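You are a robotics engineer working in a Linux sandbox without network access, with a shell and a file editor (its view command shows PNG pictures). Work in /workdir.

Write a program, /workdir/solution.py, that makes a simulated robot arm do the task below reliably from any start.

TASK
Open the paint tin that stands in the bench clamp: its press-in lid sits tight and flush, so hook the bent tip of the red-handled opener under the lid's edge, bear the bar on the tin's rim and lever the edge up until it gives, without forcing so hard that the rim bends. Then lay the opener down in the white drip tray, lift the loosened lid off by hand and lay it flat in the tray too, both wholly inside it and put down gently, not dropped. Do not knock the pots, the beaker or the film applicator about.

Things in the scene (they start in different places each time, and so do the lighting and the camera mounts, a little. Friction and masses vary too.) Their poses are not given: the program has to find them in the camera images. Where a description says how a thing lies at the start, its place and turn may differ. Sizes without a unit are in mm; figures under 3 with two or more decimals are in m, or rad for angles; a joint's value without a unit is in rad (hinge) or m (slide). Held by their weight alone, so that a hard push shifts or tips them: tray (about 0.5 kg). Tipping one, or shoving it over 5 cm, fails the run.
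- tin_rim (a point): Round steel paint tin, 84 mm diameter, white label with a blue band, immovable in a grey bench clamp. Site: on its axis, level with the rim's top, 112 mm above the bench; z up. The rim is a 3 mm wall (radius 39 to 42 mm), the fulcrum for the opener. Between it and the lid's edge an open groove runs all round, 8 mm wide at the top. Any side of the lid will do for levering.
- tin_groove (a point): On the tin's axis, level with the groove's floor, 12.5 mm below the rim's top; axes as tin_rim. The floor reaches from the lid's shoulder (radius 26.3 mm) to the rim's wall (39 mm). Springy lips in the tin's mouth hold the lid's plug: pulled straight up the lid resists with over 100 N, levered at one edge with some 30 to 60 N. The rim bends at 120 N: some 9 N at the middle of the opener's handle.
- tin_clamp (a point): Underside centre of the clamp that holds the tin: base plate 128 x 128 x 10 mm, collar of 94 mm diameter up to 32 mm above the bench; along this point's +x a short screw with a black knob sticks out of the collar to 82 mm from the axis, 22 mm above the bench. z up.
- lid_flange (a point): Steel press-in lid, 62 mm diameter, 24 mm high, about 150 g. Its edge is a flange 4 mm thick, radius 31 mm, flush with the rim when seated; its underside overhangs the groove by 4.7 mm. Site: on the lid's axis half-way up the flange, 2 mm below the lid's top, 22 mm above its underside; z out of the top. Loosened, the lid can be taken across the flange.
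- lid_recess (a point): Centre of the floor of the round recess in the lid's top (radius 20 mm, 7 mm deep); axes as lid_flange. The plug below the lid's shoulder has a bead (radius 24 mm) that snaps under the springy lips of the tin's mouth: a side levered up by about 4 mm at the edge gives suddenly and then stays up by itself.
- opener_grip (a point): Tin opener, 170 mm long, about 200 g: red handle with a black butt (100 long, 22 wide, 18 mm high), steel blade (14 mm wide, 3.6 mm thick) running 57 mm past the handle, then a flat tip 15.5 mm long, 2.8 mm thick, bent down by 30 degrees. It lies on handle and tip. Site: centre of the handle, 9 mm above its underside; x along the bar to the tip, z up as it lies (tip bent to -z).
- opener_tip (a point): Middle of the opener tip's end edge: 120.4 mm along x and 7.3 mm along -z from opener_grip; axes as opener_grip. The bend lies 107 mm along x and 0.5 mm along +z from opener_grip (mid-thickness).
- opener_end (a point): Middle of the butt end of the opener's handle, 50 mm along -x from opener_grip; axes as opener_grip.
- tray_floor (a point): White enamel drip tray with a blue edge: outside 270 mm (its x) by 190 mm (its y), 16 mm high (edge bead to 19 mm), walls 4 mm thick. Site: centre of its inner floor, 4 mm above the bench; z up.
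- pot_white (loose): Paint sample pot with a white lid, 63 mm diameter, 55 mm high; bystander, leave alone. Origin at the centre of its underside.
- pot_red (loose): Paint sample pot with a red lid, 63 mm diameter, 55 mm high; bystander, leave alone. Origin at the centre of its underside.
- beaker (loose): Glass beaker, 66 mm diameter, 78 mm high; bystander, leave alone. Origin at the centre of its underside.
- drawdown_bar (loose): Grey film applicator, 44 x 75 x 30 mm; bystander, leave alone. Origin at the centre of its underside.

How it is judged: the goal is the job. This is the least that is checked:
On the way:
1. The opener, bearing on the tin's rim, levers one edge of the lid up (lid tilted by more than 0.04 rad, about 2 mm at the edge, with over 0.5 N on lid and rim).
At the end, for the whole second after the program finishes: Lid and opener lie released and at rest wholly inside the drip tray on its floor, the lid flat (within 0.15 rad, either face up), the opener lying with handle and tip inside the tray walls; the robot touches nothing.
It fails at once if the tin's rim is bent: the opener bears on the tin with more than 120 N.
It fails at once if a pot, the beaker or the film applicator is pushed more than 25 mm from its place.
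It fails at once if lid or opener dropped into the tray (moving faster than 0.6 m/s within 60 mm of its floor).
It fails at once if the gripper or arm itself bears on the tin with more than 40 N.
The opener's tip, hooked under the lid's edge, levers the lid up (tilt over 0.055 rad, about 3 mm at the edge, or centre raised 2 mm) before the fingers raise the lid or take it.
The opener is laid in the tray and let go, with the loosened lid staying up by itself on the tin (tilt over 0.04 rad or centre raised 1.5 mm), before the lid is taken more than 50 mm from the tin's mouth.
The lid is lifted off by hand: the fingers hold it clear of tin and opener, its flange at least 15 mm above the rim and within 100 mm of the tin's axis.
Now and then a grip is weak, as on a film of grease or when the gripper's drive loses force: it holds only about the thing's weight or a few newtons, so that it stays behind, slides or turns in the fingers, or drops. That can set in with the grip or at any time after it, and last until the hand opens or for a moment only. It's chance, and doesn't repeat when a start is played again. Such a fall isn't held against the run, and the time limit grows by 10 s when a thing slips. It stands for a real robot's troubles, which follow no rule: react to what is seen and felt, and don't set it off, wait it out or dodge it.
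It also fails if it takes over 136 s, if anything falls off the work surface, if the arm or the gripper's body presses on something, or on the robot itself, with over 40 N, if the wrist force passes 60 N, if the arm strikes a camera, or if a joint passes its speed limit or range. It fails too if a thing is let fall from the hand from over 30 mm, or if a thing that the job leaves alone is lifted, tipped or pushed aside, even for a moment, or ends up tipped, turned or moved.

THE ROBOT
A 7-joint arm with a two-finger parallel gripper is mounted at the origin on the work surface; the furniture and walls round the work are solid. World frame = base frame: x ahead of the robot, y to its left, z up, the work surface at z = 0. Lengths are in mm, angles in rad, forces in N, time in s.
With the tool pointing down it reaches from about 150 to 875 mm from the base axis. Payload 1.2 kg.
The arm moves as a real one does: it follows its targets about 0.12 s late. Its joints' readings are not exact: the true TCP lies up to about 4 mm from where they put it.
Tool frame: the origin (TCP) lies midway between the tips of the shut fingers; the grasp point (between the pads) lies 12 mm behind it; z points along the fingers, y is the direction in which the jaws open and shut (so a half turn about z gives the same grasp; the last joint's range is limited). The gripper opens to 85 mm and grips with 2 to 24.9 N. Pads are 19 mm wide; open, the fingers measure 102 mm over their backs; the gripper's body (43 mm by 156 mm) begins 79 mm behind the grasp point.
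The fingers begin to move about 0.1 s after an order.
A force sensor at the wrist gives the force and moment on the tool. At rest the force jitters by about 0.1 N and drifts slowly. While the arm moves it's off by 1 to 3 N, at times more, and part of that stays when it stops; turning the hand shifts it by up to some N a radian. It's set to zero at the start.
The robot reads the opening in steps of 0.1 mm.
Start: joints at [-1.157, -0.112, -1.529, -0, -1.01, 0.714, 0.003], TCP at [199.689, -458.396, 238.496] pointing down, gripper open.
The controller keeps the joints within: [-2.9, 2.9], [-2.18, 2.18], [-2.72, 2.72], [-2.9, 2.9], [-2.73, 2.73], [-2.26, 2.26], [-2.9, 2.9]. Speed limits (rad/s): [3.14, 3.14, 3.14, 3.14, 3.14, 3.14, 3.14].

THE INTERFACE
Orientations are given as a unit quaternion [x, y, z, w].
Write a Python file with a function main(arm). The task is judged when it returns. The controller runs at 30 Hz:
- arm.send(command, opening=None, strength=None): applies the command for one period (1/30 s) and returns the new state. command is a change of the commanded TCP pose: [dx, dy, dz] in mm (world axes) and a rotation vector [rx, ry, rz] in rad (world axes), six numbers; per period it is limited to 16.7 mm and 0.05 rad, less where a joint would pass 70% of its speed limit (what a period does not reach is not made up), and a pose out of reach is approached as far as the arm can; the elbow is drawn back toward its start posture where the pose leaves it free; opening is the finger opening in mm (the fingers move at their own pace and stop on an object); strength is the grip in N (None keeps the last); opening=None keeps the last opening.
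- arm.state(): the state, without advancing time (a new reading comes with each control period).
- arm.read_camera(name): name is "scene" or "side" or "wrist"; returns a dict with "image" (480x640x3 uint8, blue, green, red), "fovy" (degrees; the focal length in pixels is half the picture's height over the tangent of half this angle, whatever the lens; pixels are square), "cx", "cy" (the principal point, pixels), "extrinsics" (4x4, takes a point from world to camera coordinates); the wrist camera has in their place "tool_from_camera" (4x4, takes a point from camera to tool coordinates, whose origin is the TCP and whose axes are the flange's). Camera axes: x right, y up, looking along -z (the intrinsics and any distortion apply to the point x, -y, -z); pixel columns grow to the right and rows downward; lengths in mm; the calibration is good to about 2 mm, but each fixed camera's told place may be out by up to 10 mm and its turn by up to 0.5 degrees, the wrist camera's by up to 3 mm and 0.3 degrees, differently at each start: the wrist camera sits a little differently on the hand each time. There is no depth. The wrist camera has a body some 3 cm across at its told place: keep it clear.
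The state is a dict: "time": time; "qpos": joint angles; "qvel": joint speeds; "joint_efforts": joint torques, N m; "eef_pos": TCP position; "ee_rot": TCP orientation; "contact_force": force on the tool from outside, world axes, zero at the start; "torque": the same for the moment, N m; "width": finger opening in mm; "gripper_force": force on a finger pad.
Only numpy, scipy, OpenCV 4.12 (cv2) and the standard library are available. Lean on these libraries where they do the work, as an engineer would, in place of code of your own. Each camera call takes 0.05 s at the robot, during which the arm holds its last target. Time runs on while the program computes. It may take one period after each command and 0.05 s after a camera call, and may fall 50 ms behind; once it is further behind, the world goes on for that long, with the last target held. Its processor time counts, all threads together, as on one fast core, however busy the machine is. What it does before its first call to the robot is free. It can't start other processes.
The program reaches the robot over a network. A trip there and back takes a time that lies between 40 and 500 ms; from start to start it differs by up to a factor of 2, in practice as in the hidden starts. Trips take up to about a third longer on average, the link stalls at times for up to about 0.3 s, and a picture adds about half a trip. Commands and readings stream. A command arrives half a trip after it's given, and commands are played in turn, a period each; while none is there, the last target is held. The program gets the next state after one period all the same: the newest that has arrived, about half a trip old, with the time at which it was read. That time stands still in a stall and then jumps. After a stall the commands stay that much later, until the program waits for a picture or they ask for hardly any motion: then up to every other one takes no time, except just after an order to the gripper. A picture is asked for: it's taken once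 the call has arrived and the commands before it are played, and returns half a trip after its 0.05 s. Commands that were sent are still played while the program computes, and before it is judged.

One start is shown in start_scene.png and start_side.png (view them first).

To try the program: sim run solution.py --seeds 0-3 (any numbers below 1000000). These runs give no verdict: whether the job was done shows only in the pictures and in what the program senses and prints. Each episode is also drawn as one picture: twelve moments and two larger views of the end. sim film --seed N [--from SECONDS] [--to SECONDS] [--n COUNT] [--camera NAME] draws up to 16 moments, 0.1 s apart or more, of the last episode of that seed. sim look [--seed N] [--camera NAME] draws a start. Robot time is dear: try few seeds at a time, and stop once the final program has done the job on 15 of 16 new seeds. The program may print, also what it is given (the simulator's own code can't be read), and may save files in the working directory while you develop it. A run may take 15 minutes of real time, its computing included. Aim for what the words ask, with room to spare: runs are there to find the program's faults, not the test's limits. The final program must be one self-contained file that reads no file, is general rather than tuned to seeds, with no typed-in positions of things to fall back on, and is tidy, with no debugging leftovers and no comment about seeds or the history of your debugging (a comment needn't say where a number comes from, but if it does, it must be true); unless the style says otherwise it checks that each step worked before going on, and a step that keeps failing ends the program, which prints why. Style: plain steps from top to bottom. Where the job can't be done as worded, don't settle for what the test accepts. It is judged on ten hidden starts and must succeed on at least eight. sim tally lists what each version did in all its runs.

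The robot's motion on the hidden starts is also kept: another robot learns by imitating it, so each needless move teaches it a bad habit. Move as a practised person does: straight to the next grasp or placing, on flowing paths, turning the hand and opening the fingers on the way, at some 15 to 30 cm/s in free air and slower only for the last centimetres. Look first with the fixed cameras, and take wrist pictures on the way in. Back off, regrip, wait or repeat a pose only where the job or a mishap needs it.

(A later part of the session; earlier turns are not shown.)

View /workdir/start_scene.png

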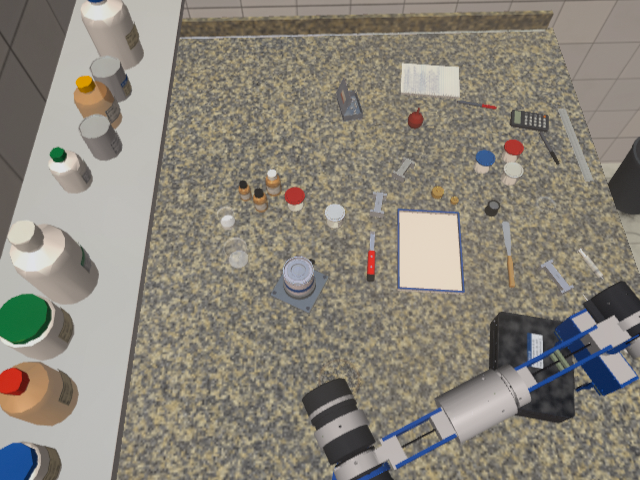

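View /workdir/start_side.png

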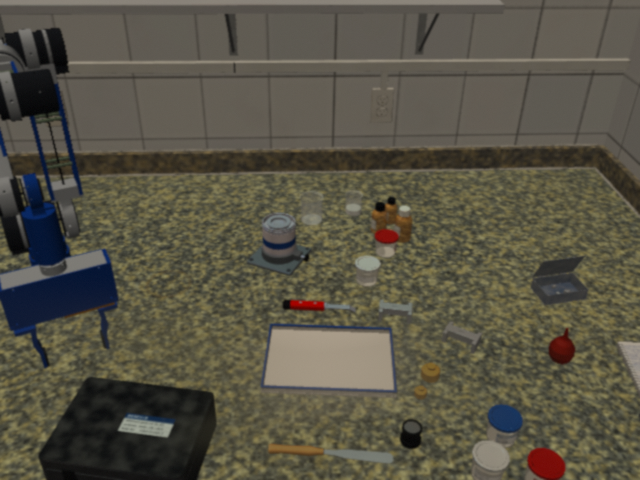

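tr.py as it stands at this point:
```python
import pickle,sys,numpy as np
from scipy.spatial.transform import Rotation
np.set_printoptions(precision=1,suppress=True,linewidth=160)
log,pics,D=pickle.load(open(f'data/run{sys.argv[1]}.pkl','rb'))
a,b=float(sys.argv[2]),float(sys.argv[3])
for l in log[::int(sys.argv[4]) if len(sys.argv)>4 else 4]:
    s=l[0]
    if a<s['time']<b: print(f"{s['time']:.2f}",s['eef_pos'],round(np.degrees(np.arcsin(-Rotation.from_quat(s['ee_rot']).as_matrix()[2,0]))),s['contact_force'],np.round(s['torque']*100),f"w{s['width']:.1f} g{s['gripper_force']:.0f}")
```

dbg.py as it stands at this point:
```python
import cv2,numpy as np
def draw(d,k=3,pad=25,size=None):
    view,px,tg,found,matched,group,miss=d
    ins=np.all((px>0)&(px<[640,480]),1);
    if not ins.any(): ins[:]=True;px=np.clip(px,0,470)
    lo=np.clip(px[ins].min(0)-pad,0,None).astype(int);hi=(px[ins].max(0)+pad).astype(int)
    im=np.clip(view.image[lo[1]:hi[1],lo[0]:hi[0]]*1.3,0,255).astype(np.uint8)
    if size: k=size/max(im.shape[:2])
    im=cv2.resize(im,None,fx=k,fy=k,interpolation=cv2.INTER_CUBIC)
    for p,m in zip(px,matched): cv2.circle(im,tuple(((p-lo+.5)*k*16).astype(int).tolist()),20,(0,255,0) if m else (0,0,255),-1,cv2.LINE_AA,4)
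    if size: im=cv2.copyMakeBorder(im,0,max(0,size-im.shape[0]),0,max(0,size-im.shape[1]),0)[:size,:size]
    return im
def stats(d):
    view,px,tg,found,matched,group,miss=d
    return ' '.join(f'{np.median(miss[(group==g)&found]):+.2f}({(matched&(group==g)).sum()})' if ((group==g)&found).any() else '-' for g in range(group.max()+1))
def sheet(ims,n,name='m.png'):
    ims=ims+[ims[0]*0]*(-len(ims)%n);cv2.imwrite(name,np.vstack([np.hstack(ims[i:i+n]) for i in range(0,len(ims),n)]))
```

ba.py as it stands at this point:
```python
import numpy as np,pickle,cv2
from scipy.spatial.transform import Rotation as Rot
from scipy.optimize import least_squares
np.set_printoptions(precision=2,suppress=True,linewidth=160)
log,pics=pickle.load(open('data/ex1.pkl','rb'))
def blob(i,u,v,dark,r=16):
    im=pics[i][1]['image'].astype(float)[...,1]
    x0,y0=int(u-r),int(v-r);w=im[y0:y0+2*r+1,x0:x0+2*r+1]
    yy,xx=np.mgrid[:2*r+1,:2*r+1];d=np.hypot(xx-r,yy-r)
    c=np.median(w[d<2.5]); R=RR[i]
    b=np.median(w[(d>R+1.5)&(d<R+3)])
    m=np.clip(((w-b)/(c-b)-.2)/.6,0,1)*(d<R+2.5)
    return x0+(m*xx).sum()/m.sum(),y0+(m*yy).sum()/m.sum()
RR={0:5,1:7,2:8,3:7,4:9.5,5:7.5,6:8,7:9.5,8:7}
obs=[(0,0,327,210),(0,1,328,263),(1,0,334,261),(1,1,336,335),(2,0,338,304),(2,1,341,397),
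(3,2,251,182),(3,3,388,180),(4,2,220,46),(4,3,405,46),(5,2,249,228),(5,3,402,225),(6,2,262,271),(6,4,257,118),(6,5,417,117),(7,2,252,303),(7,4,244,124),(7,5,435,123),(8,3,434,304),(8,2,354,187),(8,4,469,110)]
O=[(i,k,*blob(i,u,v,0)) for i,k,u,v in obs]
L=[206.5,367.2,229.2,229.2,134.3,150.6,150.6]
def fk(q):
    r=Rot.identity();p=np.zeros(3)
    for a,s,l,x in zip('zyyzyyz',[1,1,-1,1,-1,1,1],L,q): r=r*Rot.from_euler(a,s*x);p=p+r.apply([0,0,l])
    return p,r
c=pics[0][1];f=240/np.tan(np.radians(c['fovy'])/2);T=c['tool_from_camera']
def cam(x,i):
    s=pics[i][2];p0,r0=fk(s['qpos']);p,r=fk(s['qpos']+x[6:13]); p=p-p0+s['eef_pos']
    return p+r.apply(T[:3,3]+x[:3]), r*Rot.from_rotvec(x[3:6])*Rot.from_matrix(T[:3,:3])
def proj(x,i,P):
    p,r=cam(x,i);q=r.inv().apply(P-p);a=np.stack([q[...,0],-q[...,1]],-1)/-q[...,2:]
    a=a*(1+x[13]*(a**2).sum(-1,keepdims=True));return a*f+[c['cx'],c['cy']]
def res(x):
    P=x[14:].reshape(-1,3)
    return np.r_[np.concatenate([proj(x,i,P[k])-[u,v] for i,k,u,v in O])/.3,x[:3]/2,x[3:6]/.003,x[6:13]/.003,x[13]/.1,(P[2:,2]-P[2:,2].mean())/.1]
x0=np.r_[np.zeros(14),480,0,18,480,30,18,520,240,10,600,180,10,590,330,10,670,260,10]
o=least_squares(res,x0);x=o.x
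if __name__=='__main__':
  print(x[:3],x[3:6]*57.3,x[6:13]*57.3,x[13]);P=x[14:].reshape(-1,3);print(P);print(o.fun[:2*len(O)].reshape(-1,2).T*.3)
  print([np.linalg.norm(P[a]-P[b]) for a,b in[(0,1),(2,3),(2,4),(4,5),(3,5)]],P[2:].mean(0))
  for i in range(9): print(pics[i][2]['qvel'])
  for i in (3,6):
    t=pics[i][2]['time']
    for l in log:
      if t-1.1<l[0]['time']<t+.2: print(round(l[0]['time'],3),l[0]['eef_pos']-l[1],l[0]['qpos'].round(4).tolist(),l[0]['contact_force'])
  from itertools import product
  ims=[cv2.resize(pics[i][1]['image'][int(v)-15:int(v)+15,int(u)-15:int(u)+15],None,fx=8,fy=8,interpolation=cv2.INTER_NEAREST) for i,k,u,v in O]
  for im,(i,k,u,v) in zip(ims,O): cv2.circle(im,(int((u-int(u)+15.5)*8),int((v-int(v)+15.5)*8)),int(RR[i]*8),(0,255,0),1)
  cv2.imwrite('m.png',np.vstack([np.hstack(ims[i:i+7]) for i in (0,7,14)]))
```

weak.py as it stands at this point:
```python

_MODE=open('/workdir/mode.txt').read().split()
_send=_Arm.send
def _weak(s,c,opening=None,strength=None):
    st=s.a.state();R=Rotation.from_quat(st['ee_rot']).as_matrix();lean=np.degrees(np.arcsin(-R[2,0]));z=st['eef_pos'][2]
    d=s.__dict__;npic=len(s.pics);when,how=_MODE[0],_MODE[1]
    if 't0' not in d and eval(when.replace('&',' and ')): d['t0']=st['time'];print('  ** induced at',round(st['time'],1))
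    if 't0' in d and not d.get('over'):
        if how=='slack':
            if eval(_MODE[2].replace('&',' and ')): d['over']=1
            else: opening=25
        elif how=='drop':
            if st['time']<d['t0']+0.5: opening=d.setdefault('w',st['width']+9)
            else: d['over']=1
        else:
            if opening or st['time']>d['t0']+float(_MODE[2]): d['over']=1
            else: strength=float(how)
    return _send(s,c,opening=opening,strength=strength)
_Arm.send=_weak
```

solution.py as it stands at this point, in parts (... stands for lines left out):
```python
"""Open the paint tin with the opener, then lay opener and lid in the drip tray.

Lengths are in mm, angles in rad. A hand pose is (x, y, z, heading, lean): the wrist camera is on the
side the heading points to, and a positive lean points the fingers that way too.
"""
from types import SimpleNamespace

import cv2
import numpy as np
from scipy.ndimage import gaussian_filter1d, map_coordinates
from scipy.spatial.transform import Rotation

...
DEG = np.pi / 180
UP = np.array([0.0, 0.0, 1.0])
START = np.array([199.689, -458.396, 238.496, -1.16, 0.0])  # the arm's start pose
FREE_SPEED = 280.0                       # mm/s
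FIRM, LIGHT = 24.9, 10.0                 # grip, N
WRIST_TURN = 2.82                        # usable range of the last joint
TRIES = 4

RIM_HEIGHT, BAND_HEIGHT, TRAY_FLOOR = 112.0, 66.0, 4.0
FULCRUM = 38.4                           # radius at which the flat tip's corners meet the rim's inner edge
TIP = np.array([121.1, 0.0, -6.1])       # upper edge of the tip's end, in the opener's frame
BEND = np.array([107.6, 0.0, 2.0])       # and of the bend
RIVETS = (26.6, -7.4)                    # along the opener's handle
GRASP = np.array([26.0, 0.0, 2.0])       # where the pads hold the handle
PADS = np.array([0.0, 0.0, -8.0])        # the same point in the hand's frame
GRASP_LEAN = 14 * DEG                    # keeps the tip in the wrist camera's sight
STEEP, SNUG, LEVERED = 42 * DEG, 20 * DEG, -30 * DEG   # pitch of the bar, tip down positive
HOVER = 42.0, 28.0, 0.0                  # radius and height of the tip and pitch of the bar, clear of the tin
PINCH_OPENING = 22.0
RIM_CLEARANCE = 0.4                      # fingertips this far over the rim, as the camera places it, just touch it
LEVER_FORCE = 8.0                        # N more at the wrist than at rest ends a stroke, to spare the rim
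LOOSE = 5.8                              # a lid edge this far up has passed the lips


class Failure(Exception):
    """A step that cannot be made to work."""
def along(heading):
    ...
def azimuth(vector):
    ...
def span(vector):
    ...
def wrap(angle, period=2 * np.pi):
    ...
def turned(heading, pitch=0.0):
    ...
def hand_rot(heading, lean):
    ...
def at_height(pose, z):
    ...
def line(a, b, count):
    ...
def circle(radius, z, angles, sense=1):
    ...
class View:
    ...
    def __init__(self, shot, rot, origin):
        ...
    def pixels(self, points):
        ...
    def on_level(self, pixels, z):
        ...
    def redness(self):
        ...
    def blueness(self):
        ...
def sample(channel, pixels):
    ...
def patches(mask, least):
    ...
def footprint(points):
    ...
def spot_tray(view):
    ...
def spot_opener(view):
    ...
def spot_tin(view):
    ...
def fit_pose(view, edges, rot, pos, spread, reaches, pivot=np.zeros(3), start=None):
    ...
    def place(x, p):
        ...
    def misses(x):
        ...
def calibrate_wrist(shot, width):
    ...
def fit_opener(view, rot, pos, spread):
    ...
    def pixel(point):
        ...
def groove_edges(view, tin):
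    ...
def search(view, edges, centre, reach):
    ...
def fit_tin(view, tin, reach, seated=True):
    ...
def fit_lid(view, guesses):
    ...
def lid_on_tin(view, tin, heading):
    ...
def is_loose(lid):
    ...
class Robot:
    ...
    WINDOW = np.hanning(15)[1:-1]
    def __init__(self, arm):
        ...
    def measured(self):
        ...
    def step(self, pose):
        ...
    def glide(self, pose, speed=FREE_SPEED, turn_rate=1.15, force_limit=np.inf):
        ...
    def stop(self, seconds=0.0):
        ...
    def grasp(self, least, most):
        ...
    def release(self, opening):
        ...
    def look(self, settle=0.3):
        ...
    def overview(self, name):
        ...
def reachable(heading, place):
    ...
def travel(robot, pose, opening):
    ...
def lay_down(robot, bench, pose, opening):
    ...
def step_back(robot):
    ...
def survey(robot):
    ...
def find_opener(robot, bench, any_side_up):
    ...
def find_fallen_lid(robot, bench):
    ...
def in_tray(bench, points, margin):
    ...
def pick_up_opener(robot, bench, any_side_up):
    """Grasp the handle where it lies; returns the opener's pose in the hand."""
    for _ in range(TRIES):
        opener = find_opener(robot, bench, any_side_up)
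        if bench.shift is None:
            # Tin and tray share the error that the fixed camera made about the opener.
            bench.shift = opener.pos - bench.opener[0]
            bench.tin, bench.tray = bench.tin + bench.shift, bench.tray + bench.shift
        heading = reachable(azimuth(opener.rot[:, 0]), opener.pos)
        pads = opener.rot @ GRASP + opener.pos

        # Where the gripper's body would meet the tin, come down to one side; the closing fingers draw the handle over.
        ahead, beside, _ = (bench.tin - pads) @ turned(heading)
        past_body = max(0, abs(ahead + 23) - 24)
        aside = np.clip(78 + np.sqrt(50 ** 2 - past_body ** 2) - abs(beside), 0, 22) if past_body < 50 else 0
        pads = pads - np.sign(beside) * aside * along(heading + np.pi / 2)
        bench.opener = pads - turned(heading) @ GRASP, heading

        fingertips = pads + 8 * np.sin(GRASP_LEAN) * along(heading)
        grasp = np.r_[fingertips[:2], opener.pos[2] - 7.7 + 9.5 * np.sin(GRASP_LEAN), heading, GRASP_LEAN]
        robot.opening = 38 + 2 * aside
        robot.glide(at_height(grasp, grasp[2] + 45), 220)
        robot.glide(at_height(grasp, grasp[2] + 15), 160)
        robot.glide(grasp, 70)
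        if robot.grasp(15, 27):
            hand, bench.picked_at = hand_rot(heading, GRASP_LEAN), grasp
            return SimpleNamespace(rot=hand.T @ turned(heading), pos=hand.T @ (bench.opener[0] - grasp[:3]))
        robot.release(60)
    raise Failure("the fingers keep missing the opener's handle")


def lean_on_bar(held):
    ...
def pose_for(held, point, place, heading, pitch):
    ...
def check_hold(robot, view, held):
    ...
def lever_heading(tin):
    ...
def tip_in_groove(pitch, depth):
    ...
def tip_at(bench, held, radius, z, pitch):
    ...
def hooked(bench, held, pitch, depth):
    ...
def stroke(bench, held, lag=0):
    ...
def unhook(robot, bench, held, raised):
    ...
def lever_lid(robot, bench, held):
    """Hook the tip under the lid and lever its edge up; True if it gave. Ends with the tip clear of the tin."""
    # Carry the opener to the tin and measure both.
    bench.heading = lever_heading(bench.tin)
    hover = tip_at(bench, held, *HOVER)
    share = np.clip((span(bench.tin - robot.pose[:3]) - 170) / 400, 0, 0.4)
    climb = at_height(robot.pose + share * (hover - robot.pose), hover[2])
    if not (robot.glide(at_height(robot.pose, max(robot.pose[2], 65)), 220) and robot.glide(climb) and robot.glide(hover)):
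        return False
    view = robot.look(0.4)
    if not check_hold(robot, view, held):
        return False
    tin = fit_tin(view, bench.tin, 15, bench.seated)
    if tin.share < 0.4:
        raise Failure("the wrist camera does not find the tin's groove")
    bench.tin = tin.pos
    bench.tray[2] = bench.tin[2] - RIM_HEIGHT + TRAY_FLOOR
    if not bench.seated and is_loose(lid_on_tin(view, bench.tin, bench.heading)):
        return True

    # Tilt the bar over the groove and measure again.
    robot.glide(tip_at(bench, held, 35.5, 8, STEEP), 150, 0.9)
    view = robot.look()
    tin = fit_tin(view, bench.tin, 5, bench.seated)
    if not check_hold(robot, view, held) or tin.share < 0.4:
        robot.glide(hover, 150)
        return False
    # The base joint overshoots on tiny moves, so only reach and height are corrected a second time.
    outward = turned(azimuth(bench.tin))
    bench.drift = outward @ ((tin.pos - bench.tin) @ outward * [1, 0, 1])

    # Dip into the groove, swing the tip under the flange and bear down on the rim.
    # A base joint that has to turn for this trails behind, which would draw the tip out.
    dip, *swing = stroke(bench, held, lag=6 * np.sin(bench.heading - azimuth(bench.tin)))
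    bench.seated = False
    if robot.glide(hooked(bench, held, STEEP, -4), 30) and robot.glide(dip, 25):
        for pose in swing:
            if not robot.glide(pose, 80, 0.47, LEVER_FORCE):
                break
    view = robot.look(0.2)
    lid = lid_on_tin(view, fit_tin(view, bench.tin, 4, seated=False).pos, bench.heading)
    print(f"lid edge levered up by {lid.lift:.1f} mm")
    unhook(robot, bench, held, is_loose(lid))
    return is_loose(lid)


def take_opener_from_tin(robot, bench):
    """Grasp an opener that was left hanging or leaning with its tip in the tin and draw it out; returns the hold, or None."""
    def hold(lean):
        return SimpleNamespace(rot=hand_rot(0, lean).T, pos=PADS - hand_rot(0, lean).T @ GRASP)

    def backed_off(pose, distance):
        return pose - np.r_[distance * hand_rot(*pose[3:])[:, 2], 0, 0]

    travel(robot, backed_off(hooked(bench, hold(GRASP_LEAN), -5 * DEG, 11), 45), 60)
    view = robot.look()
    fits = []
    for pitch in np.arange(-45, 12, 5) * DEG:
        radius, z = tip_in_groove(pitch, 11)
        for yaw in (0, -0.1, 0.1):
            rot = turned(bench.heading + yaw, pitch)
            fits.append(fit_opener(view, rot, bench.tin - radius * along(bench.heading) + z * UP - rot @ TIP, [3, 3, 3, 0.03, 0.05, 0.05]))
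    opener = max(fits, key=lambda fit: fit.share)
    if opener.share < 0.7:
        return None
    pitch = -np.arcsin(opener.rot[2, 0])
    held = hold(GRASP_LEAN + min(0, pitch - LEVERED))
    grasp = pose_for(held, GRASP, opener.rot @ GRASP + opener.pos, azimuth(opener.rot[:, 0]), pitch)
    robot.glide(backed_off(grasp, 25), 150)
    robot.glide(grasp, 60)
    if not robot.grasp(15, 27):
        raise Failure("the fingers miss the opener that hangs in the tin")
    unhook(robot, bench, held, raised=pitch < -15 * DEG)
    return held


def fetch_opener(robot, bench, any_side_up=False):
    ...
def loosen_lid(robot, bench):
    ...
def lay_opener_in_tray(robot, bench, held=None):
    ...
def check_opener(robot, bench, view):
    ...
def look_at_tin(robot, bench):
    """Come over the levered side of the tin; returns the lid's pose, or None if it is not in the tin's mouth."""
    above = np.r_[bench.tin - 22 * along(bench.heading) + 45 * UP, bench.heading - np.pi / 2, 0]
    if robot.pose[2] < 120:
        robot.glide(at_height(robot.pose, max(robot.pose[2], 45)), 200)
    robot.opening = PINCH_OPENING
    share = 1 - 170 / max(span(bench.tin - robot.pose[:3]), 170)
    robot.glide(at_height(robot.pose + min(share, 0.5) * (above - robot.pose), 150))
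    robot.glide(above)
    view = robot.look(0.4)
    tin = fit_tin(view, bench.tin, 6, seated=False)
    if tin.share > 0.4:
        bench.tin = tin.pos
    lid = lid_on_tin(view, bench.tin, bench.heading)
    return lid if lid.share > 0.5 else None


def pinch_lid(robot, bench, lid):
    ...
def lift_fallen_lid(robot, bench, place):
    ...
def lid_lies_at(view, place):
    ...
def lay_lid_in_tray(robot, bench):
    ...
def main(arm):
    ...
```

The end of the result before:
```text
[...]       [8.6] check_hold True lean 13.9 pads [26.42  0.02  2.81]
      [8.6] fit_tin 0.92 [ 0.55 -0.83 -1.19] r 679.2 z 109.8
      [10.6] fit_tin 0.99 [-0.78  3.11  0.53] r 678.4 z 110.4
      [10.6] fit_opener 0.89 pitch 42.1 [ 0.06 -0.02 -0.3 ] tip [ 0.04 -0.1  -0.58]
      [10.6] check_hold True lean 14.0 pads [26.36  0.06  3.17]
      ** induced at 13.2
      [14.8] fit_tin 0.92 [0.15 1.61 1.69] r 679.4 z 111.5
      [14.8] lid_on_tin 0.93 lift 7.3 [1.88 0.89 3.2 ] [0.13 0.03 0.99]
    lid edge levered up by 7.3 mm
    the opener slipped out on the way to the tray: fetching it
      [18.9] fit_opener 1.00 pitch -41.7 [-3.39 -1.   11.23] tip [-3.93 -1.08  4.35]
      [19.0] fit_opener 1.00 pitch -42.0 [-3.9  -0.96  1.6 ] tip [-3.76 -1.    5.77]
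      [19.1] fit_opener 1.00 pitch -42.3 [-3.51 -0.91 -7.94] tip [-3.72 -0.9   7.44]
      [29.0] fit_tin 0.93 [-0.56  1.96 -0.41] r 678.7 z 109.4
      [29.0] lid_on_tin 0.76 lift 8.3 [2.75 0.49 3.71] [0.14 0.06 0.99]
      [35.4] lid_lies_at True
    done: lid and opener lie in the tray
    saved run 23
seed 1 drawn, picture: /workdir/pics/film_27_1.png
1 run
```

```bash
cd /workdir; python3 - <<'E'
s=open('solution.py').read()
a=s.index("    fits = []\n    for pitch in np.arange(-45");b=s.index("    pitch = -np.arcsin(opener.rot[2, 0])")
s=s[:a]+'''    for yaw, pitch in product((0, -0.07, 0.07, -0.14, 0.14), np.arange(-45, 12, 7) * DEG):
        rot, (radius, z) = turned(bench.heading + yaw, pitch), tip_in_groove(pitch, 11)
        opener = fit_opener(view, rot, bench.tin - radius * along(bench.heading) + z * UP - rot @ TIP, [3, 3, 3, 0.03, 0.05, 0.05])
        if opener.share > 0.7:
            break
    else:
        return None
'''+s[b:]
s=s.replace("from types import","from itertools import product\nfrom types import")
open('solution.py','w').write(s)
E
echo "npic==4&lean>-6 slack npic>4&lean<-10" > mode.txt; python3 mk.py weak.py; sim run dev.py --seeds 1 | grep -vE "calibrate|fit_opener 0.[0-5]"; sim film --seed 1 --from 13 --to 28 --n 16 --camera side
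```

```text
seed 1: ran (51.5 s, 0.1 s of it while the program computed)
  peaks (forces smoothed over 0.04 s; joint_speed as a share of its limit): {'wrist_N': 7.18, 'joint_speed': 0.47}
  printed:
      [3.6] fit_opener 1.00 pitch -0.0 [-0.09 -0.4  -0.98] tip [-0.09 -0.2  -0.93]
      [5.4] pick_up_opener home [614.45 -46.86   2.62  -1.43   0.24] shift [-1.03 -2.96 -0.98] q [ 0.08  0.29 -1.61 -0.26 -0.75  0.49  1.6 ]
      [8.6] fit_opener 0.99 pitch -0.1 [-0.42 -0.05 -0.5 ] tip [-0.41  0.1  -0.3 ]
      [8.6] check_hold True lean 13.9 pads [26.42  0.02  2.81]
      [8.6] fit_tin 0.92 [ 0.55 -0.83 -1.19] r 679.2 z 109.8
      [10.5] fit_tin 0.99 [-0.79  3.1   0.51] r 678.4 z 110.3
      [10.5] fit_opener 0.92 pitch 42.0 [ 0.06 -0.02 -0.29] tip [ 0.05 -0.1  -0.52]
      [10.5] check_hold True lean 14.0 pads [26.36  0.06  3.14]
      ** induced at 12.6
      [14.8] fit_tin 0.90 [0.05 1.69 1.44] r 679.3 z 111.3
      [14.8] lid_on_tin 0.94 lift 6.6 [1.75 0.93 2.9 ] [0.11 0.03 0.99]
    lid edge levered up by 6.6 mm
      [21.5] fit_tin 0.88 [-0.53  1.01 -0.24] r 678.7 z 109.6
      [21.5] lid_on_tin 0.75 lift 6.4 [2.56 0.78 2.64] [0.11 0.05 0.99]
    the lid did not get to its place in the tray: fetching it
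      [27.4] fit_tin 0.87 [-0.03  0.4   0.41] r 678.7 z 110.0
      [27.4] lid_on_tin 0.76 lift 6.4 [2.55 0.83 2.62] [0.11 0.06 0.99]
    the lid did not get to its place in the tray: fetching it
      [33.3] fit_tin 0.87 [ 0.03  0.94 -0.03] r 678.7 z 110.0
      [33.3] lid_on_tin 0.75 lift 6.7 [2.68 0.72 2.78] [0.12 0.05 0.99]
    the lid did not get to its place in the tray: fetching it
      [39.3] fit_tin 0.87 [-0.03  0.17  0.03] r 678.7 z 110.0
      [39.3] lid_on_tin 0.79 lift 4.2 [2.01 0.62 1.68] [0.07 0.04 1.  ]
    the lid did not get to its place in the tray: fetching it
      [45.3] fit_tin 0.87 [-0.01 -0.19  0.02] r 678.7 z 110.0
      [45.3] lid_on_tin 0.79 lift 5.6 [2.1  0.38 2.49] [0.09 0.05 0.99]
    the lid did not get to its place in the tray: fetching it
    stopped: the lid keeps getting away
    saved run 24
seed 1 drawn, picture: /workdir/pics/film_28_1.png
1 run
picture: /workdir/pics/part_3_1.png
```

```bash
cd /workdir; echo "npic==4&lean>-3 slack npic>4&z>128" > mode.txt; python3 mk.py weak.py; sim run dev.py --seeds 48 | grep -vE "calibrate|fit_opener 0.[0-5]"; sim film --seed 48 --from 13 --to 28 --n 16 --camera side
```

```text
seed 48: ran (55.56 s, 0.27 s of it while the program computed)
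  peaks (forces smoothed over 0.04 s; joint_speed as a share of its limit): {'wrist_N': 4.26, 'joint_speed': 0.43}
  printed:
      [3.5] fit_opener 1.00 pitch 0.0 [-0.17 -0.19 -0.61] tip [-0.18  0.39 -0.63]
      [5.4] pick_up_opener home [561.95 -42.19   2.98  -1.62   0.24] shift [ 5.73  7.17 -0.61] q [ 0.1   0.21 -1.7  -0.25 -0.79  0.48  1.79]
      [9.1] fit_opener 1.00 pitch -0.3 [-0.59 -0.08 -0.62] tip [-0.56  0.12 -0.02]
      [9.1] check_hold True lean 13.7 pads [26.6   0.04  2.85]
      [9.1] fit_tin 0.92 [ 1.78  1.28 -0.37] r 527.6 z 111.0
      [11.0] fit_tin 1.00 [-0.38 -0.1   0.73] r 527.2 z 111.7
      [11.0] fit_opener 1.00 pitch 41.8 [ 0.01 -0.01 -0.28] tip [ 0.01 -0.06 -0.36]
      [11.0] check_hold True lean 13.8 pads [26.59  0.06  3.15]
      ** induced at 13.2
      [15.4] fit_tin 0.90 [-0.5  -0.4   1.08] r 527.1 z 112.1
      [15.4] lid_on_tin 0.80 lift -0.2 [-0.27  0.   -0.57] [-0.01 -0.01  1.  ]
    lid edge levered up by -0.2 mm
    the opener slipped or the lid did not give: taking a fresh grip
      [19.7] fit_opener 0.99 pitch -42.0 [-2.62  1.9   7.94] tip [-3.1   0.86  1.72]
      [24.6] fit_opener 0.94 pitch -0.6 [ 0.16 -0.16  2.1 ] tip [0.23 0.02 3.45]
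      [24.6] check_hold False lean 1.3 pads [25.83  0.12 -0.39]
    the opener slipped or the lid did not give: taking a fresh grip
      [29.4] fit_opener 1.00 pitch -0.0 [-0.25 -0.37 -0.88] tip [-0.24 -0.07 -0.85]
      [31.3] pick_up_opener home [563.22 -44.64   2.72  -1.62   0.24] shift [ 5.73  7.17 -0.61] q [ 0.09  0.21 -1.7  -0.25 -0.8   0.48  1.79]
      [34.9] fit_opener 1.00 pitch -0.3 [-1.32 -0.1  -0.59] tip [-1.29  0.14  0.11]
      [34.9] check_hold True lean 13.7 pads [27.34  0.05  2.79]
      [34.9] fit_tin 0.81 [ 0.04 -0.73 -0.45] r 527.6 z 110.6
      [34.9] lid_on_tin 1.00 lift 0.7 [-0.28  0.03  0.25] [0.01 0.   1.  ]
      [36.9] fit_tin 0.91 [-1.8   0.26  0.41] r 525.8 z 111.0
      [36.9] fit_opener 1.00 pitch 42.0 [ 0.04 -0.01 -0.15] tip [ 0.04 -0.05 -0.31]
      [36.9] check_hold True lean 13.8 pads [27.29  0.07  2.97]
      [41.1] fit_tin 0.96 [-0.61  0.09  0.51] r 527.0 z 111.1
      [41.1] lid_on_tin 0.93 lift 7.7 [ 1.78 -0.29  3.54] [ 0.13 -0.03  0.99]
    lid edge levered up by 7.7 mm
      [47.8] fit_tin 0.92 [-1.52  0.26 -0.74] r 526.1 z 109.8
      [47.8] lid_on_tin 0.78 lift 6.8 [ 2.79 -0.53  3.08] [0.12 0.   0.99]
      [54.0] lid_lies_at True
    done: lid and opener lie in the tray
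    saved run 25
seed 48 drawn, picture: /workdir/pics/film_29_48.png
1 run
picture: /workdir/pics/part_4_48.png
```

View /workdir/pics/part_4_48.png

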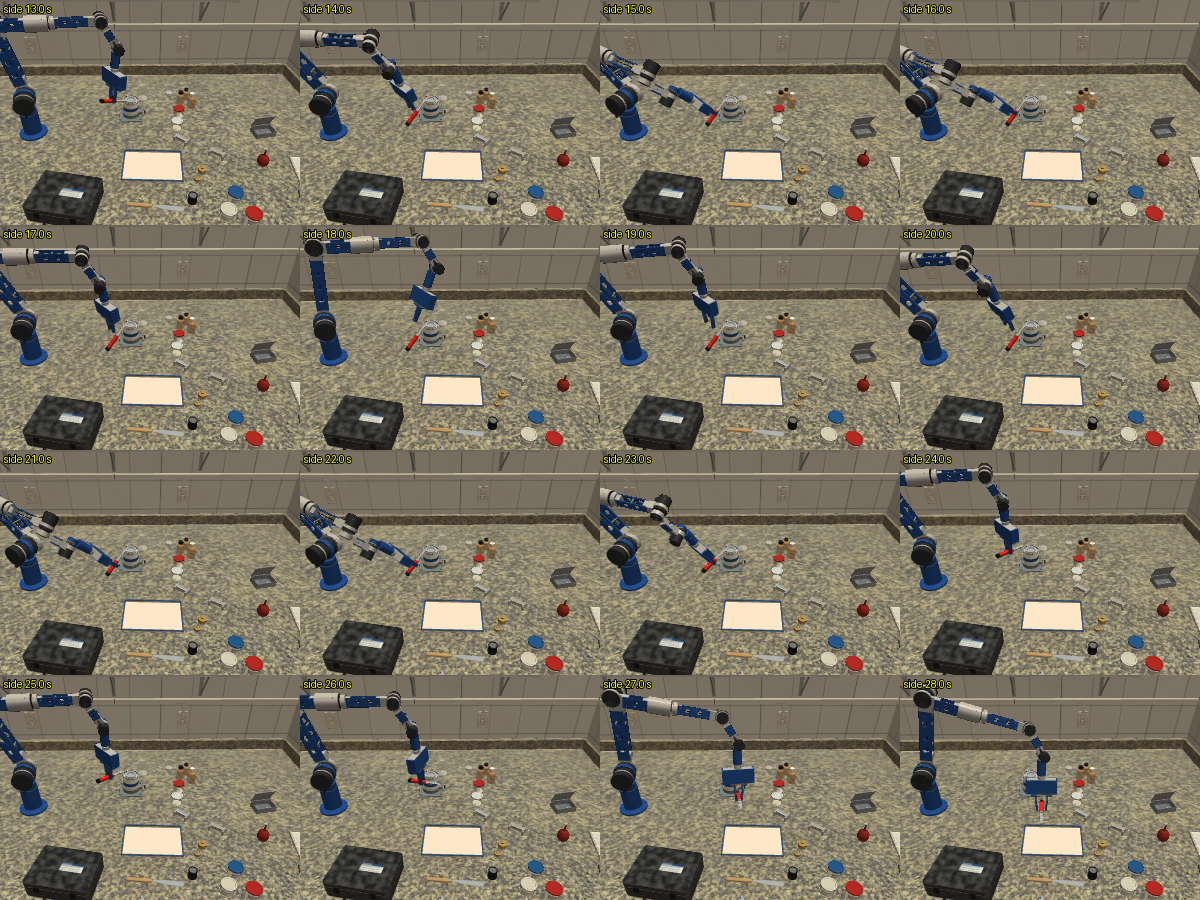

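```bash
cd /workdir; python3 - <<'E'
w=open('weak.py').read()
w=w.replace("d=s.__dict__;","d=s.__dict__;w=st['width'];g=st['gripper_force'];y=st['eef_pos'][1];dy=s.pics[-1][2]['eef_pos'][1]-y;")
open('weak.py','w').write(w)
E
F="calibrate|fit_opener|check_hold|drawn|^1 run"
echo "npic==6&w<14&g>5&z>116 drop" > mode.txt; python3 mk.py weak.py; sim run dev.py --seeds 31 | grep -vE "$F"
echo "npic==6&w<14&g>5&dy>25 drop" > mode.txt;  sim run dev.py --seeds 109 | grep -vE "$F"
echo "npic==6&w<14&g>5&dy>110 drop" > mode.txt;  sim run dev.py --seeds 27 | grep -vE "$F"
```

```text
seed 31: ran (53.63 s, 0.22 s of it while the program computed)
  peaks (forces smoothed over 0.04 s; joint_speed as a share of its limit): {'wrist_N': 4.65, 'joint_speed': 0.48}
  printed:
      [5.1] pick_up_opener home [ 573.13 -111.34    2.73   -0.45    0.24] shift [-0.07 -1.71 -0.87] q [-0.14  0.05 -1.88 -0.09 -0.71  0.27  0.36]
      [7.6] fit_tin 0.90 [ 3.07 -4.08 -0.7 ] r 684.6 z 110.4
      [9.7] fit_tin 1.00 [0.05 2.72 0.23] r 684.6 z 110.7
      [14.0] fit_tin 0.91 [0.19 0.93 0.64] r 684.8 z 111.1
      [14.0] lid_on_tin 1.00 lift 7.5 [1.98 1.06 3.32] [0.13 0.04 0.99]
    lid edge levered up by 7.5 mm
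      [20.6] fit_tin 0.93 [-0.73  0.76 -1.46] r 683.8 z 109.0
      [20.6] lid_on_tin 0.76 lift 7.8 [2.84 0.66 3.39] [0.13 0.06 0.99]
    the lid did not get to its place in the tray: fetching it
      [24.9] fit_tin 0.93 [ 0.2   2.02 -0.25] r 684.0 z 108.7
      [24.9] lid_on_tin 0.88 lift 2.1 [ 0.12 -0.67  1.19] [0.03 0.01 1.  ]
    the lid has sunk back into the tin
      [29.6] pick_up_opener home [ 573.98 -350.86    6.34   -0.15    0.24] shift [-0.07 -1.71 -0.87] q [-0.61  0.28 -1.62  0.13 -0.67  0.35 -0.51]
      [32.7] fit_tin 0.83 [ 0.64 -3.42  0.49] r 684.7 z 109.2
      [32.7] lid_on_tin 1.00 lift 0.2 [-0.3   0.11 -0.04] [ 0.01 -0.    1.  ]
      [34.8] fit_tin 0.94 [-1.06  4.18 -0.14] r 683.6 z 109.1
      [39.1] fit_tin 0.95 [0.24 1.52 1.77] r 684.9 z 111.0
      [39.1] lid_on_tin 0.95 lift 7.7 [1.84 0.83 3.56] [0.13 0.03 0.99]
    lid edge levered up by 7.7 mm
      [45.7] fit_tin 0.92 [-0.79  0.58 -0.27] r 683.9 z 108.9
      [45.7] lid_on_tin 0.76 lift 8.5 [2.9  0.2  3.83] [0.14 0.05 0.99]
      [52.1] lid_lies_at True
    done: lid and opener lie in the tray
    saved run 26
seed 109: ran (44.64 s, 0.12 s of it while the program computed)
  peaks (forces smoothed over 0.04 s; joint_speed as a share of its limit): {'wrist_N': 6.04, 'joint_speed': 0.59}
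  printed:
      [6.4] pick_up_opener home [510.18  74.99   2.98  -0.95   0.24] shift [ 1.72 -6.59 -0.62] q [ 0.33  0.   -1.92 -0.26 -0.8   0.36  1.38]
      [9.3] fit_tin 0.91 [ 0.92 -4.   -0.42] r 718.8 z 111.0
      [11.7] fit_tin 0.99 [-0.07  4.46  0.1 ] r 718.8 z 111.1
      [16.2] fit_tin 0.97 [-0.76  3.3   0.72] r 718.1 z 111.7
      [16.2] lid_on_tin 0.95 lift 8.1 [ 1.81 -0.54  3.72] [ 0.14 -0.04  0.99]
    lid edge levered up by 8.1 mm
      [22.8] fit_tin 0.93 [-1.29  1.08 -1.6 ] r 717.5 z 109.4
      [22.8] lid_on_tin 0.78 lift 8.0 [ 3.   -0.96  3.56] [ 0.14 -0.01  0.99]
      ** induced at 26.1
    the lid did not get to its place in the tray: fetching it
      [31.1] find_fallen_lid [ 485.33 -114.6    15.38]
      [43.1] lid_lies_at True
    done: lid and opener lie in the tray
    saved run 27
seed 27: ran (42.91 s, 0.13 s of it while the program computed)
  peaks (forces smoothed over 0.04 s; joint_speed as a share of its limit): {'wrist_N': 3.75, 'joint_speed': 0.55}
  printed:
      [5.7] pick_up_opener home [636.91 -77.08   2.19  -2.94   0.24] shift [-6.09 -6.43 -1.4 ] q [-0.07  0.56 -1.25 -0.07 -0.79  0.78  2.86]
    the opener slipped or the lid did not give: taking a fresh grip
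      [18.0] pick_up_opener home [637.74 -79.9    1.37  -2.94   0.24] shift [-6.09 -6.43 -1.4 ] q [-0.08  0.57 -1.24 -0.07 -0.79  0.78  2.86]
      [22.7] fit_tin 1.00 [ 7.3  -1.04 -0.45] r 623.8 z 110.1
      [24.7] fit_tin 0.99 [-0.72  2.59  0.85] r 623.0 z 111.0
      [29.1] fit_tin 0.89 [-0.34  3.    1.64] r 623.4 z 111.8
      [29.1] lid_on_tin 0.93 lift 7.4 [1.9  0.27 3.4 ] [ 0.13 -0.    0.99]
    lid edge levered up by 7.4 mm
      [35.2] fit_tin 0.94 [-0.81 -0.29 -0.4 ] r 622.9 z 109.7
      [35.2] lid_on_tin 0.78 lift 7.5 [ 2.88 -0.24  3.36] [0.13 0.02 0.99]
      [41.4] lid_lies_at True
    done: lid and opener lie in the tray
    saved run 28
```

```bash
cd /workdir; python3 tr.py 26 21.3 24 2; python3 tr.py 28 5.5 12 6; python3 - <<'E'
import pickle,cv2,numpy as np
from dbg import sheet
a=pickle.load(open('data/run26.pkl','rb'))[1];b=pickle.load(open('data/run28.pkl','rb'))[1];c=pickle.load(open('data/run27.pkl','rb'))[1]
sheet([p[1]['image'] for p in [a[5],a[6],b[1],b[2],b[3],c[6]]],3)
E
```

View /workdir/m.png

```text
21.37 [659.1  86.6 151. ] 0 [0.5 0.8 0.2] [ 5.  0. -1.] w22.0 g0
21.43 [659.9  85.1 146.3] 0 [0.5 0.6 0.2] [ 0. -0. -0.] w22.0 g0
21.52 [660.3  83.1 140.1] 0 [-0.1 -0.3 -0. ] [0. 0. 1.] w22.0 g0
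21.58 [660.6  81.6 136.3] 0 [ 0.4 -0.1  0.2] [0. 1. 0.] w22.0 g0
21.65 [661.1  80.2 132.3] 0 [-0.4  0.   0.3] [ 1.  1. -0.] w22.0 g0
21.68 [661.2  79.7 130.8] 0 [-0.3  0.4  0.7] [1. 0. 0.] w22.0 g0
21.77 [661.5  77.9 125.8] 0 [-0.6  0.1 -0.2] [ 1.  1. -0.] w22.0 g0
21.83 [662.   76.7 122.5] 0 [ 0.2 -0.1  0.1] [ 1. -0. -0.] w22.0 g0
21.92 [661.8  76.5 118.1] 0 [-0.9 -0.3 -0.5] [ 3.  0. -1.] w22.0 g0
21.96 [661.4  77.  116.1] 0 [-0.5 -0.4 -0.4] [ 2.  0. -0.] w22.0 g0
22.03 [660.8  77.7 113.1] 0 [-0.6 -0.5  0.3] [ 1.  1. -0.] w22.0 g0
22.09 [660.5  78.3 111.4] 0 [-0.4  0.5 -0.1] [ 2.  1. -1.] w22.0 g0
22.14 [660.3  78.7 110.5] 0 [0.1 0.  4.3] [-13.  -0.   2.] w22.0 g3
22.21 [660.6  79.  110.5] 0 [-0.   0.   1.7] [-21.   4.   0.] w21.8 g1
22.32 [659.5  78.1 110.3] 0 [-1.7  0.7  1. ] [23. 47. 17.] w12.2 g21
22.38 [659.6  78.8 109.2] 0 [-0.7 -0.5 -0. ] [-15.  12.  -1.] w11.7 g24
22.42 [659.5  79.1 108.9] 0 [-0.5 -0.7 -0.5] [-17.   8.  -1.] w11.7 g24
22.48 [659.4  79.1 108.6] 0 [-1.   0.1 -0.2] [ 4. 10. -0.] w11.7 g24
22.56 [659.3  79.3 108.6] 0 [-1.4 -0.5 -0.4] [-14.  13.  -1.] w12.2 g11
22.64 [659.2  79.4 108.6] 0 [-1.3  0.2 -0.4] [ 4. 17. -1.] w12.3 g10
22.71 [659.2  79.4 108.6] 0 [-1.1 -0.3 -0.4] [-3. 18. -0.] w12.3 g10
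22.77 [659.2  79.4 108.6] 0 [-1.4 -0.4 -0.6] [-1. 19. -1.] w12.3 g10
22.83 [659.3  79.4 108.6] 0 [-1.4 -0.3 -0.2] [-3. 20. -0.] w12.3 g10
22.90 [659.2  79.4 108.6] 0 [-1.5 -0.4  0.1] [-2. 21. -0.] w12.3 g10
22.98 [659.2  79.4 108.6] 0 [-1.4 -0.  -0.3] [-3. 20.  0.] w12.3 g10
23.05 [659.2  79.4 108.6] 0 [-0.9 -0.3 -0.2] [-2. 13. -0.] w12.3 g10
23.10 [659.2  79.4 108.6] 0 [-0.2  0.  -1. ] [ 1.  0. -1.] w12.3 g10
23.17 [659.2  79.4 109.4] 0 [-0.5 -0.3 -1.4] [ 1.  0. -1.] w12.3 g10
23.25 [658.8  78.4 113. ] 0 [ 0.4 -0.6  0.5] [-14.  13.  -0.] w9.3 g3
23.30 [658.3  77.7 116.5] 0 [-0.6 -0.6 -1. ] [-3.  3. -1.] w3.3 g0
23.37 [660.6  79.9 122.3] 0 [ 0.8 -0.2 -0.5] [ 2. -6.  0.] w0.8 g0
23.43 [659.4  81.4 130. ] 0 [-0.2  0.1 -0.6] [ 1.  1. -1.] w0.5 g0
23.52 [658.7  81.5 140.4] 0 [ 0.2  1.2 -0.2] [9. 2. 0.] w0.5 g0
23.58 [658.1  74.4 147.4] 0 [0.4 0.7 0. ] [ 6. -3. -0.] w0.5 g0
23.61 [656.9  70.6 149.6] 0 [-0.3  0.7  0.1] [ 5.  1. -0.] w0.5 g0
23.71 [653.7  49.3 156.3] 0 [0.8 0.4 0.1] [ 4. -1. -0.] w0.5 g0
23.77 [649.7  32.  157.3] 0 [-0.7  0.1  0.9] [-0.  0. -1.] w4.0 g0
23.84 [644.4  14.9 157.1] 0 [-1.3 -0.4 -0.6] [-0.  5.  0.] w11.5 g0
23.91 [641.9   0.6 156.1] 0 [-0.8 -0.7 -0.6] [-4.  2. -0.] w18.8 g0
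23.97 [641.1   0.9 155.4] 0 [-1.2 -0.8 -0.6] [-3.  3. -0.] w21.1 g0
5.68 [637.3 -75.3   2.7] 14 [-1.5 -0.6  1. ] [-7.  1.  2.] w23.8 g22
5.90 [637.4 -75.3   2.7] 14 [-1.7 -0.1  2.3] [-2.  4.  1.] w23.8 g22
6.09 [637.4 -75.6   2.7] 14 [-1.4  1.   3.5] [18.  3. -3.] w23.8 g22
6.31 [636.9 -76.5   2.7] 14 [0.2 0.1 1.4] [  3. -23.   1.] w23.8 g22
6.50 [632.5 -78.4  22.4] 15 [-2.  -0.4 -2.5] [  5. -17.  -0.] w23.8 g22
6.64 [635.5 -80.4  57.5] 14 [-2.3  0.1 -1.9] [  4. -16.   0.] w23.8 g22
6.89 [636.2 -79.  119.6] 14 [-0.7 -0.3 -0.9] [  2. -11.   0.] w23.8 g22
7.08 [632.7 -73.4 139.1] 14 [-1.4 -0.9 -0.7] [  3. -15.   0.] w23.8 g22
7.31 [620.5 -60.3 143. ] 14 [-1.  -0.6 -1. ] [ 10. -13.   0.] w23.8 g22
7.49 [609.5 -48.7 143. ] 14 [-1.2 -0.2 -1. ] [ 12. -11.   0.] w23.8 g22
7.69 [597.6 -35.3 143.2] 14 [-0.8 -0.6 -1.1] [15. -8. -0.] w23.8 g22
7.78 [592.4 -31.2 143.3] 14 [-1.2 -1.4 -1.5] [17. -6. -0.] w23.8 g22
8.09 [572.8 -14.1 143.6] 14 [-1.2  0.9 -1.7] [23.  5. -1.] w23.8 g22
8.29 [564.9 -10.9 143.5] 14 [ 0.5  0.1 -1.9] [20.  5. -0.] w23.8 g22
8.51 [551.6   2.4 143.8] 14 [-0.1 -0.2 -1.5] [19.  4.  0.] w23.8 g22
8.70 [539.1  13.  143.9] 14 [-0.  -0.6 -1. ] [18.  9.  1.] w23.8 g22
8.92 [525.7  24.7 143.9] 14 [ 0.3  0.7 -2.3] [16. 13.  0.] w23.8 g22
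9.10 [514.4  34.9 143.9] 14 [-1.1  1.  -1.6] [13. 16.  1.] w23.8 g22
9.31 [501.5  46.4 143.8] 14 [-0.5  1.4 -1.6] [10. 18.  0.] w23.8 g22
9.52 [488.7  57.4 143.8] 14 [-0.   0.9 -1.7] [ 6. 19.  0.] w23.8 g22
9.71 [478.5  66.  143.7] 14 [-0.4  1.5 -1.7] [ 4. 22.  1.] w23.8 g22
10.47 [476.6  65.9 140. ] 14 [-0.4  1.  -1.7] [ 2. 21.  1.] w23.8 g22
10.69 [476.7  65.8 139.5] 14 [-0.5  1.1 -1.6] [ 2. 22.  0.] w23.8 g22
10.89 [477.2  65.  138.7] 14 [-0.6  0.8 -1.1] [ 2. 20.  0.] w23.8 g22
11.09 [481.4  57.6 134.8] 14 [-0.5  1.5 -1.5] [ 5. 22. -0.] w23.8 g22
11.26 [490.7  49.7 134.9] 14 [-0.4  1.4 -0.9] [ 4. 20. -1.] w23.8 g22
11.47 [500.3  41.7 134.9] 14 [ 0.4  0.7 -1.9] [11. 17.  0.] w23.8 g22
11.68 [513.3  30.4 135. ] 14 [ 0.3  0.4 -1.8] [14. 16.  0.] w23.8 g22
11.89 [526.   19.6 135.1] 14 [-0.8  0.9 -0.8] [16. 13. -0.] w23.8 g22
```

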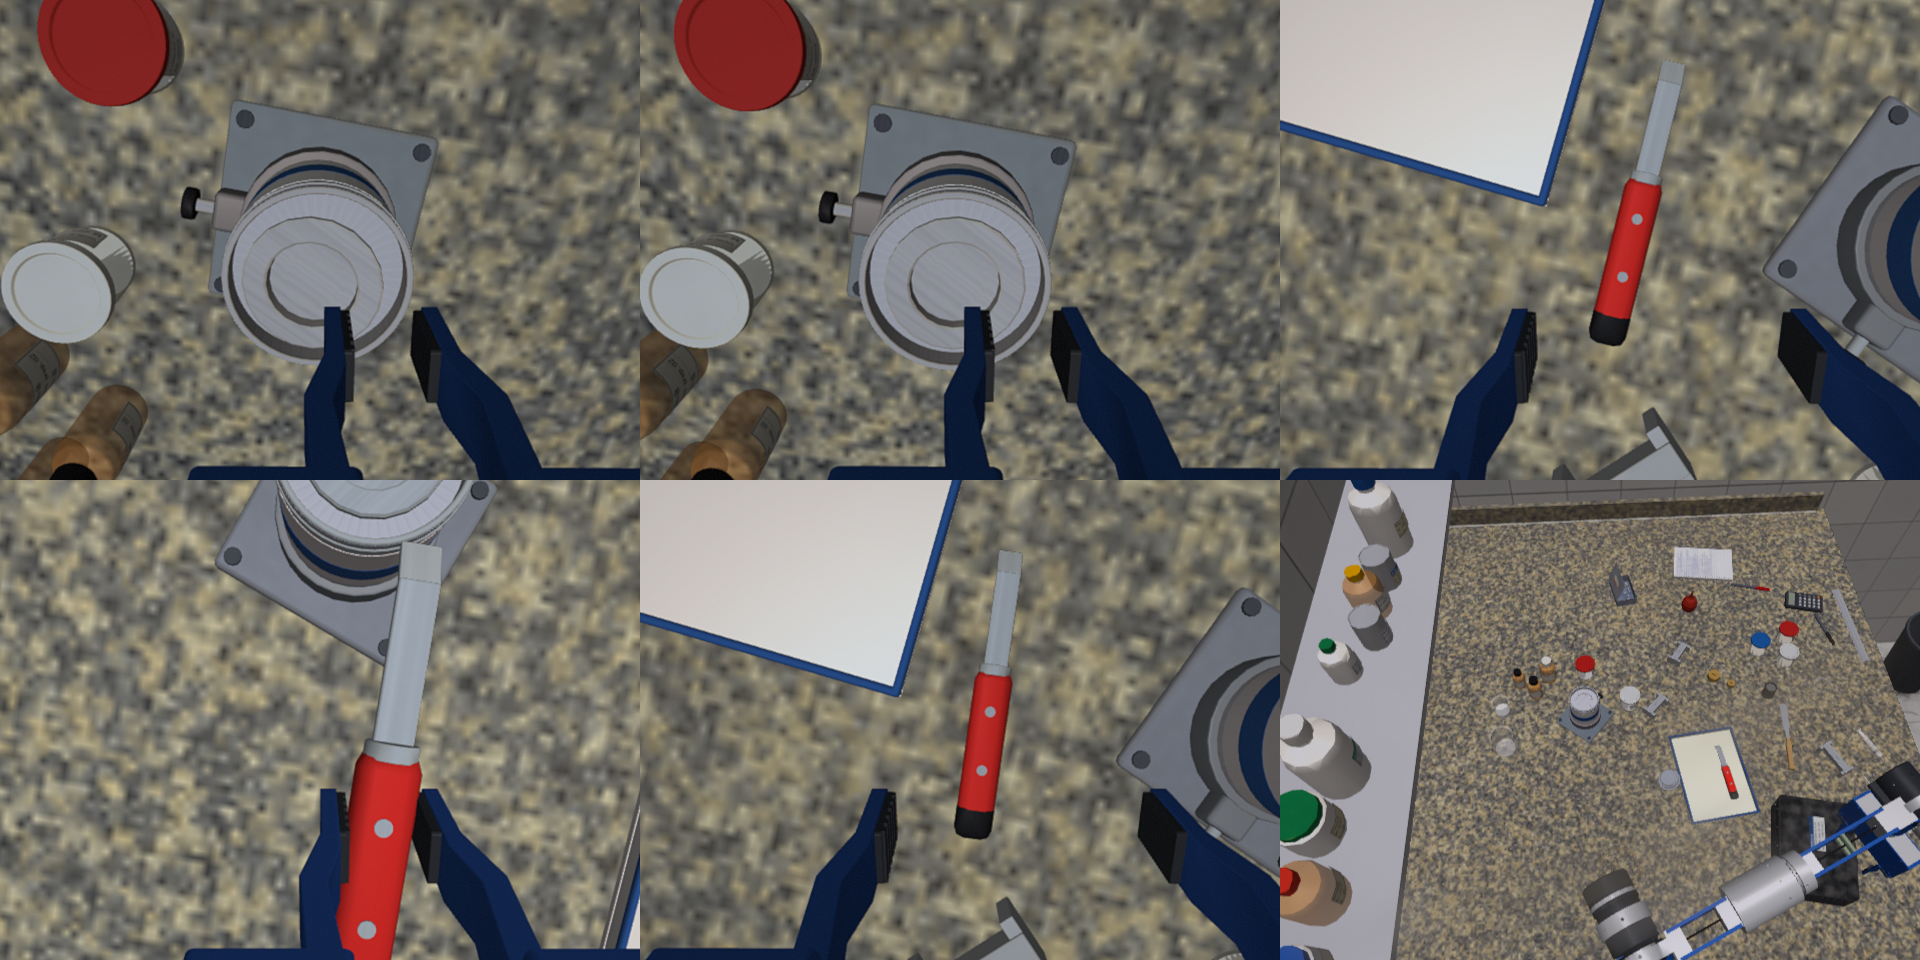

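```bash
cd /workdir; python3 - <<'E'
s=open('solution.py').read()
s=s.replace("RIM_CLEARANCE = 0.4                      # fingertips this far over the rim, as the camera places it, just touch it","RIM_CLEARANCE = 1.1                      # of the fingertips over the rim as the camera places it")
s=s.replace('''        bench.tin = tin.pos
    lid = lid_on_tin(view, bench.tin, bench.heading)
''','''        bench.tin = np.r_[tin.pos[:2], (tin.pos[2] + bench.tin[2]) / 2]
    lid = lid_on_tin(view, bench.tin, bench.heading)
''')
s=s.replace('''        if robot.grasp(15, 27):
            hand, bench''','''        out_of_range = wrap(azimuth(opener.rot[:, 0]) - heading)
        if robot.grasp(15, 28) and abs(out_of_range) > 2 * DEG and robot.gap > HANDLE_WIDTH + 0.7:
            # The last joint could not follow the handle, which sits askew: turn it on the bench and take it squarely.
            robot.glide(grasp - [0, 0, 0, np.sign(out_of_range) * (robot.gap - HANDLE_WIDTH) / 14, 0])
            robot.stop()
            robot.release(32)
            robot.glide(grasp)
            robot.grasp(15, 28)
        if robot.gap:
            hand, bench''')
s=s.replace("robot.grasp(15, 27)","robot.grasp(15, 28)")
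s=s.replace("RIVETS = (","HANDLE_WIDTH = 21.8                      # as the gripper reads it\nRIVETS = (")
open('solution.py','w').write(s)
E
F="calibrate|drawn|^1 run"
echo "len([1for(l)in(s.log[-60:])if(8<l[0]['width']<14&l[0]['gripper_force']>5)])>10&w<14&g>5&dy>15 drop" | sed 's/1for/(1)for/' > mode.txt; python3 mk.py weak.py; sim run dev.py --seeds 27,50 | grep -vE "$F"
```

```text
seed 27: ran (45.58 s, 0.11 s of it while the program computed)
  peaks (forces smoothed over 0.04 s; joint_speed as a share of its limit): {'wrist_N': 12.82, 'joint_speed': 0.58}
  printed:
      [3.8] fit_opener 1.00 pitch 0.0 [-0.21 -0.52 -1.4 ] tip [-0.21 -0.29 -1.41]
      [7.8] pick_up_opener home [636.91 -77.08   2.19  -2.94   0.24] shift [-6.09 -6.43 -1.4 ] q [-0.08  0.56 -1.25 -0.07 -0.79  0.78  2.87]
      [12.3] fit_opener 1.00 pitch -0.0 [-0.89 -0.18 -0.13] tip [-0.89  0.3  -0.15]
      [12.3] check_hold True lean 14.0 pads [26.89  0.07  2.49]
      [12.4] fit_tin 1.00 [ 7.27 -1.81 -0.33] r 623.7 z 110.3
      [14.4] fit_tin 0.97 [-0.72  3.52  0.8 ] r 623.0 z 111.1
      [14.4] fit_opener 0.99 pitch 41.9 [ 0.17  0.02 -0.04] tip [ 0.17 -0.03 -0.03]
      [14.4] check_hold True lean 14.0 pads [26.72  0.06  2.53]
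      [18.8] fit_tin 0.96 [-0.33  1.82  1.5 ] r 623.4 z 111.8
      [18.8] lid_on_tin 0.98 lift 7.4 [1.87 0.2  3.31] [0.13 0.   0.99]
    lid edge levered up by 7.4 mm
      [24.7] fit_tin 0.93 [-0.78  1.35 -0.53] r 622.9 z 109.7
      [24.7] lid_on_tin 0.78 lift 7.9 [ 2.92 -0.4   3.54] [0.14 0.03 0.99]
      ** induced at 27.7
    the lid did not get to its place in the tray: fetching it
      [32.4] find_fallen_lid [462.46 -79.15  14.6 ]
      [44.0] lid_lies_at True
    done: lid and opener lie in the tray
    saved run 30
seed 50: ran (40.68 s, 0.16 s of it while the program computed)
  peaks (forces smoothed over 0.04 s; joint_speed as a share of its limit): {'wrist_N': 4.79, 'joint_speed': 0.56}
  printed:
      [3.8] fit_opener 1.00 pitch -0.0 [-0.1  -0.41 -1.42] tip [-0.1  -0.74 -1.42]
      [5.6] pick_up_opener home [622.67  25.63   2.18  -2.78   0.24] shift [ 4.11 -2.79 -1.42] q [ 0.08  0.52 -1.3  -0.07 -0.8   0.75  2.87]
      [10.0] fit_opener 0.97 pitch -0.6 [ 0.16  1.86 -0.23] tip [-0.08 -6.47  0.96]
      [10.0] check_hold True lean 13.4 pads [25.94 -0.08  2.34]
      [10.1] fit_tin 0.97 [ 4.64 -0.57 -0.01] r 642.1 z 110.6
      [12.0] fit_tin 1.00 [-0.51  2.28  0.47] r 641.6 z 111.0
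      [12.0] fit_opener 0.97 pitch 41.9 [ 0.13  0.02 -0.1 ] tip [ 0.11 -0.22 -0.47]
      [12.0] check_hold True lean 13.6 pads [25.8  -0.05  2.52]
      [16.3] fit_tin 0.78 [0.37 3.54 0.63] r 642.5 z 111.2
      [16.3] lid_on_tin 0.98 lift 7.9 [1.7  1.06 3.67] [0.13 0.03 0.99]
    lid edge levered up by 7.9 mm
      [22.6] fit_tin 0.95 [-0.68  0.6   0.14] r 641.5 z 110.7
      [22.6] lid_on_tin 0.75 lift 8.0 [2.83 0.66 3.26] [0.14 0.06 0.99]
      ** induced at 25.4
    the lid did not get to its place in the tray: fetching it
      [30.4] find_fallen_lid [559.35 -34.92  14.58]
      [39.2] lid_lies_at True
    done: lid and opener lie in the tray
    saved run 29
2 run
```

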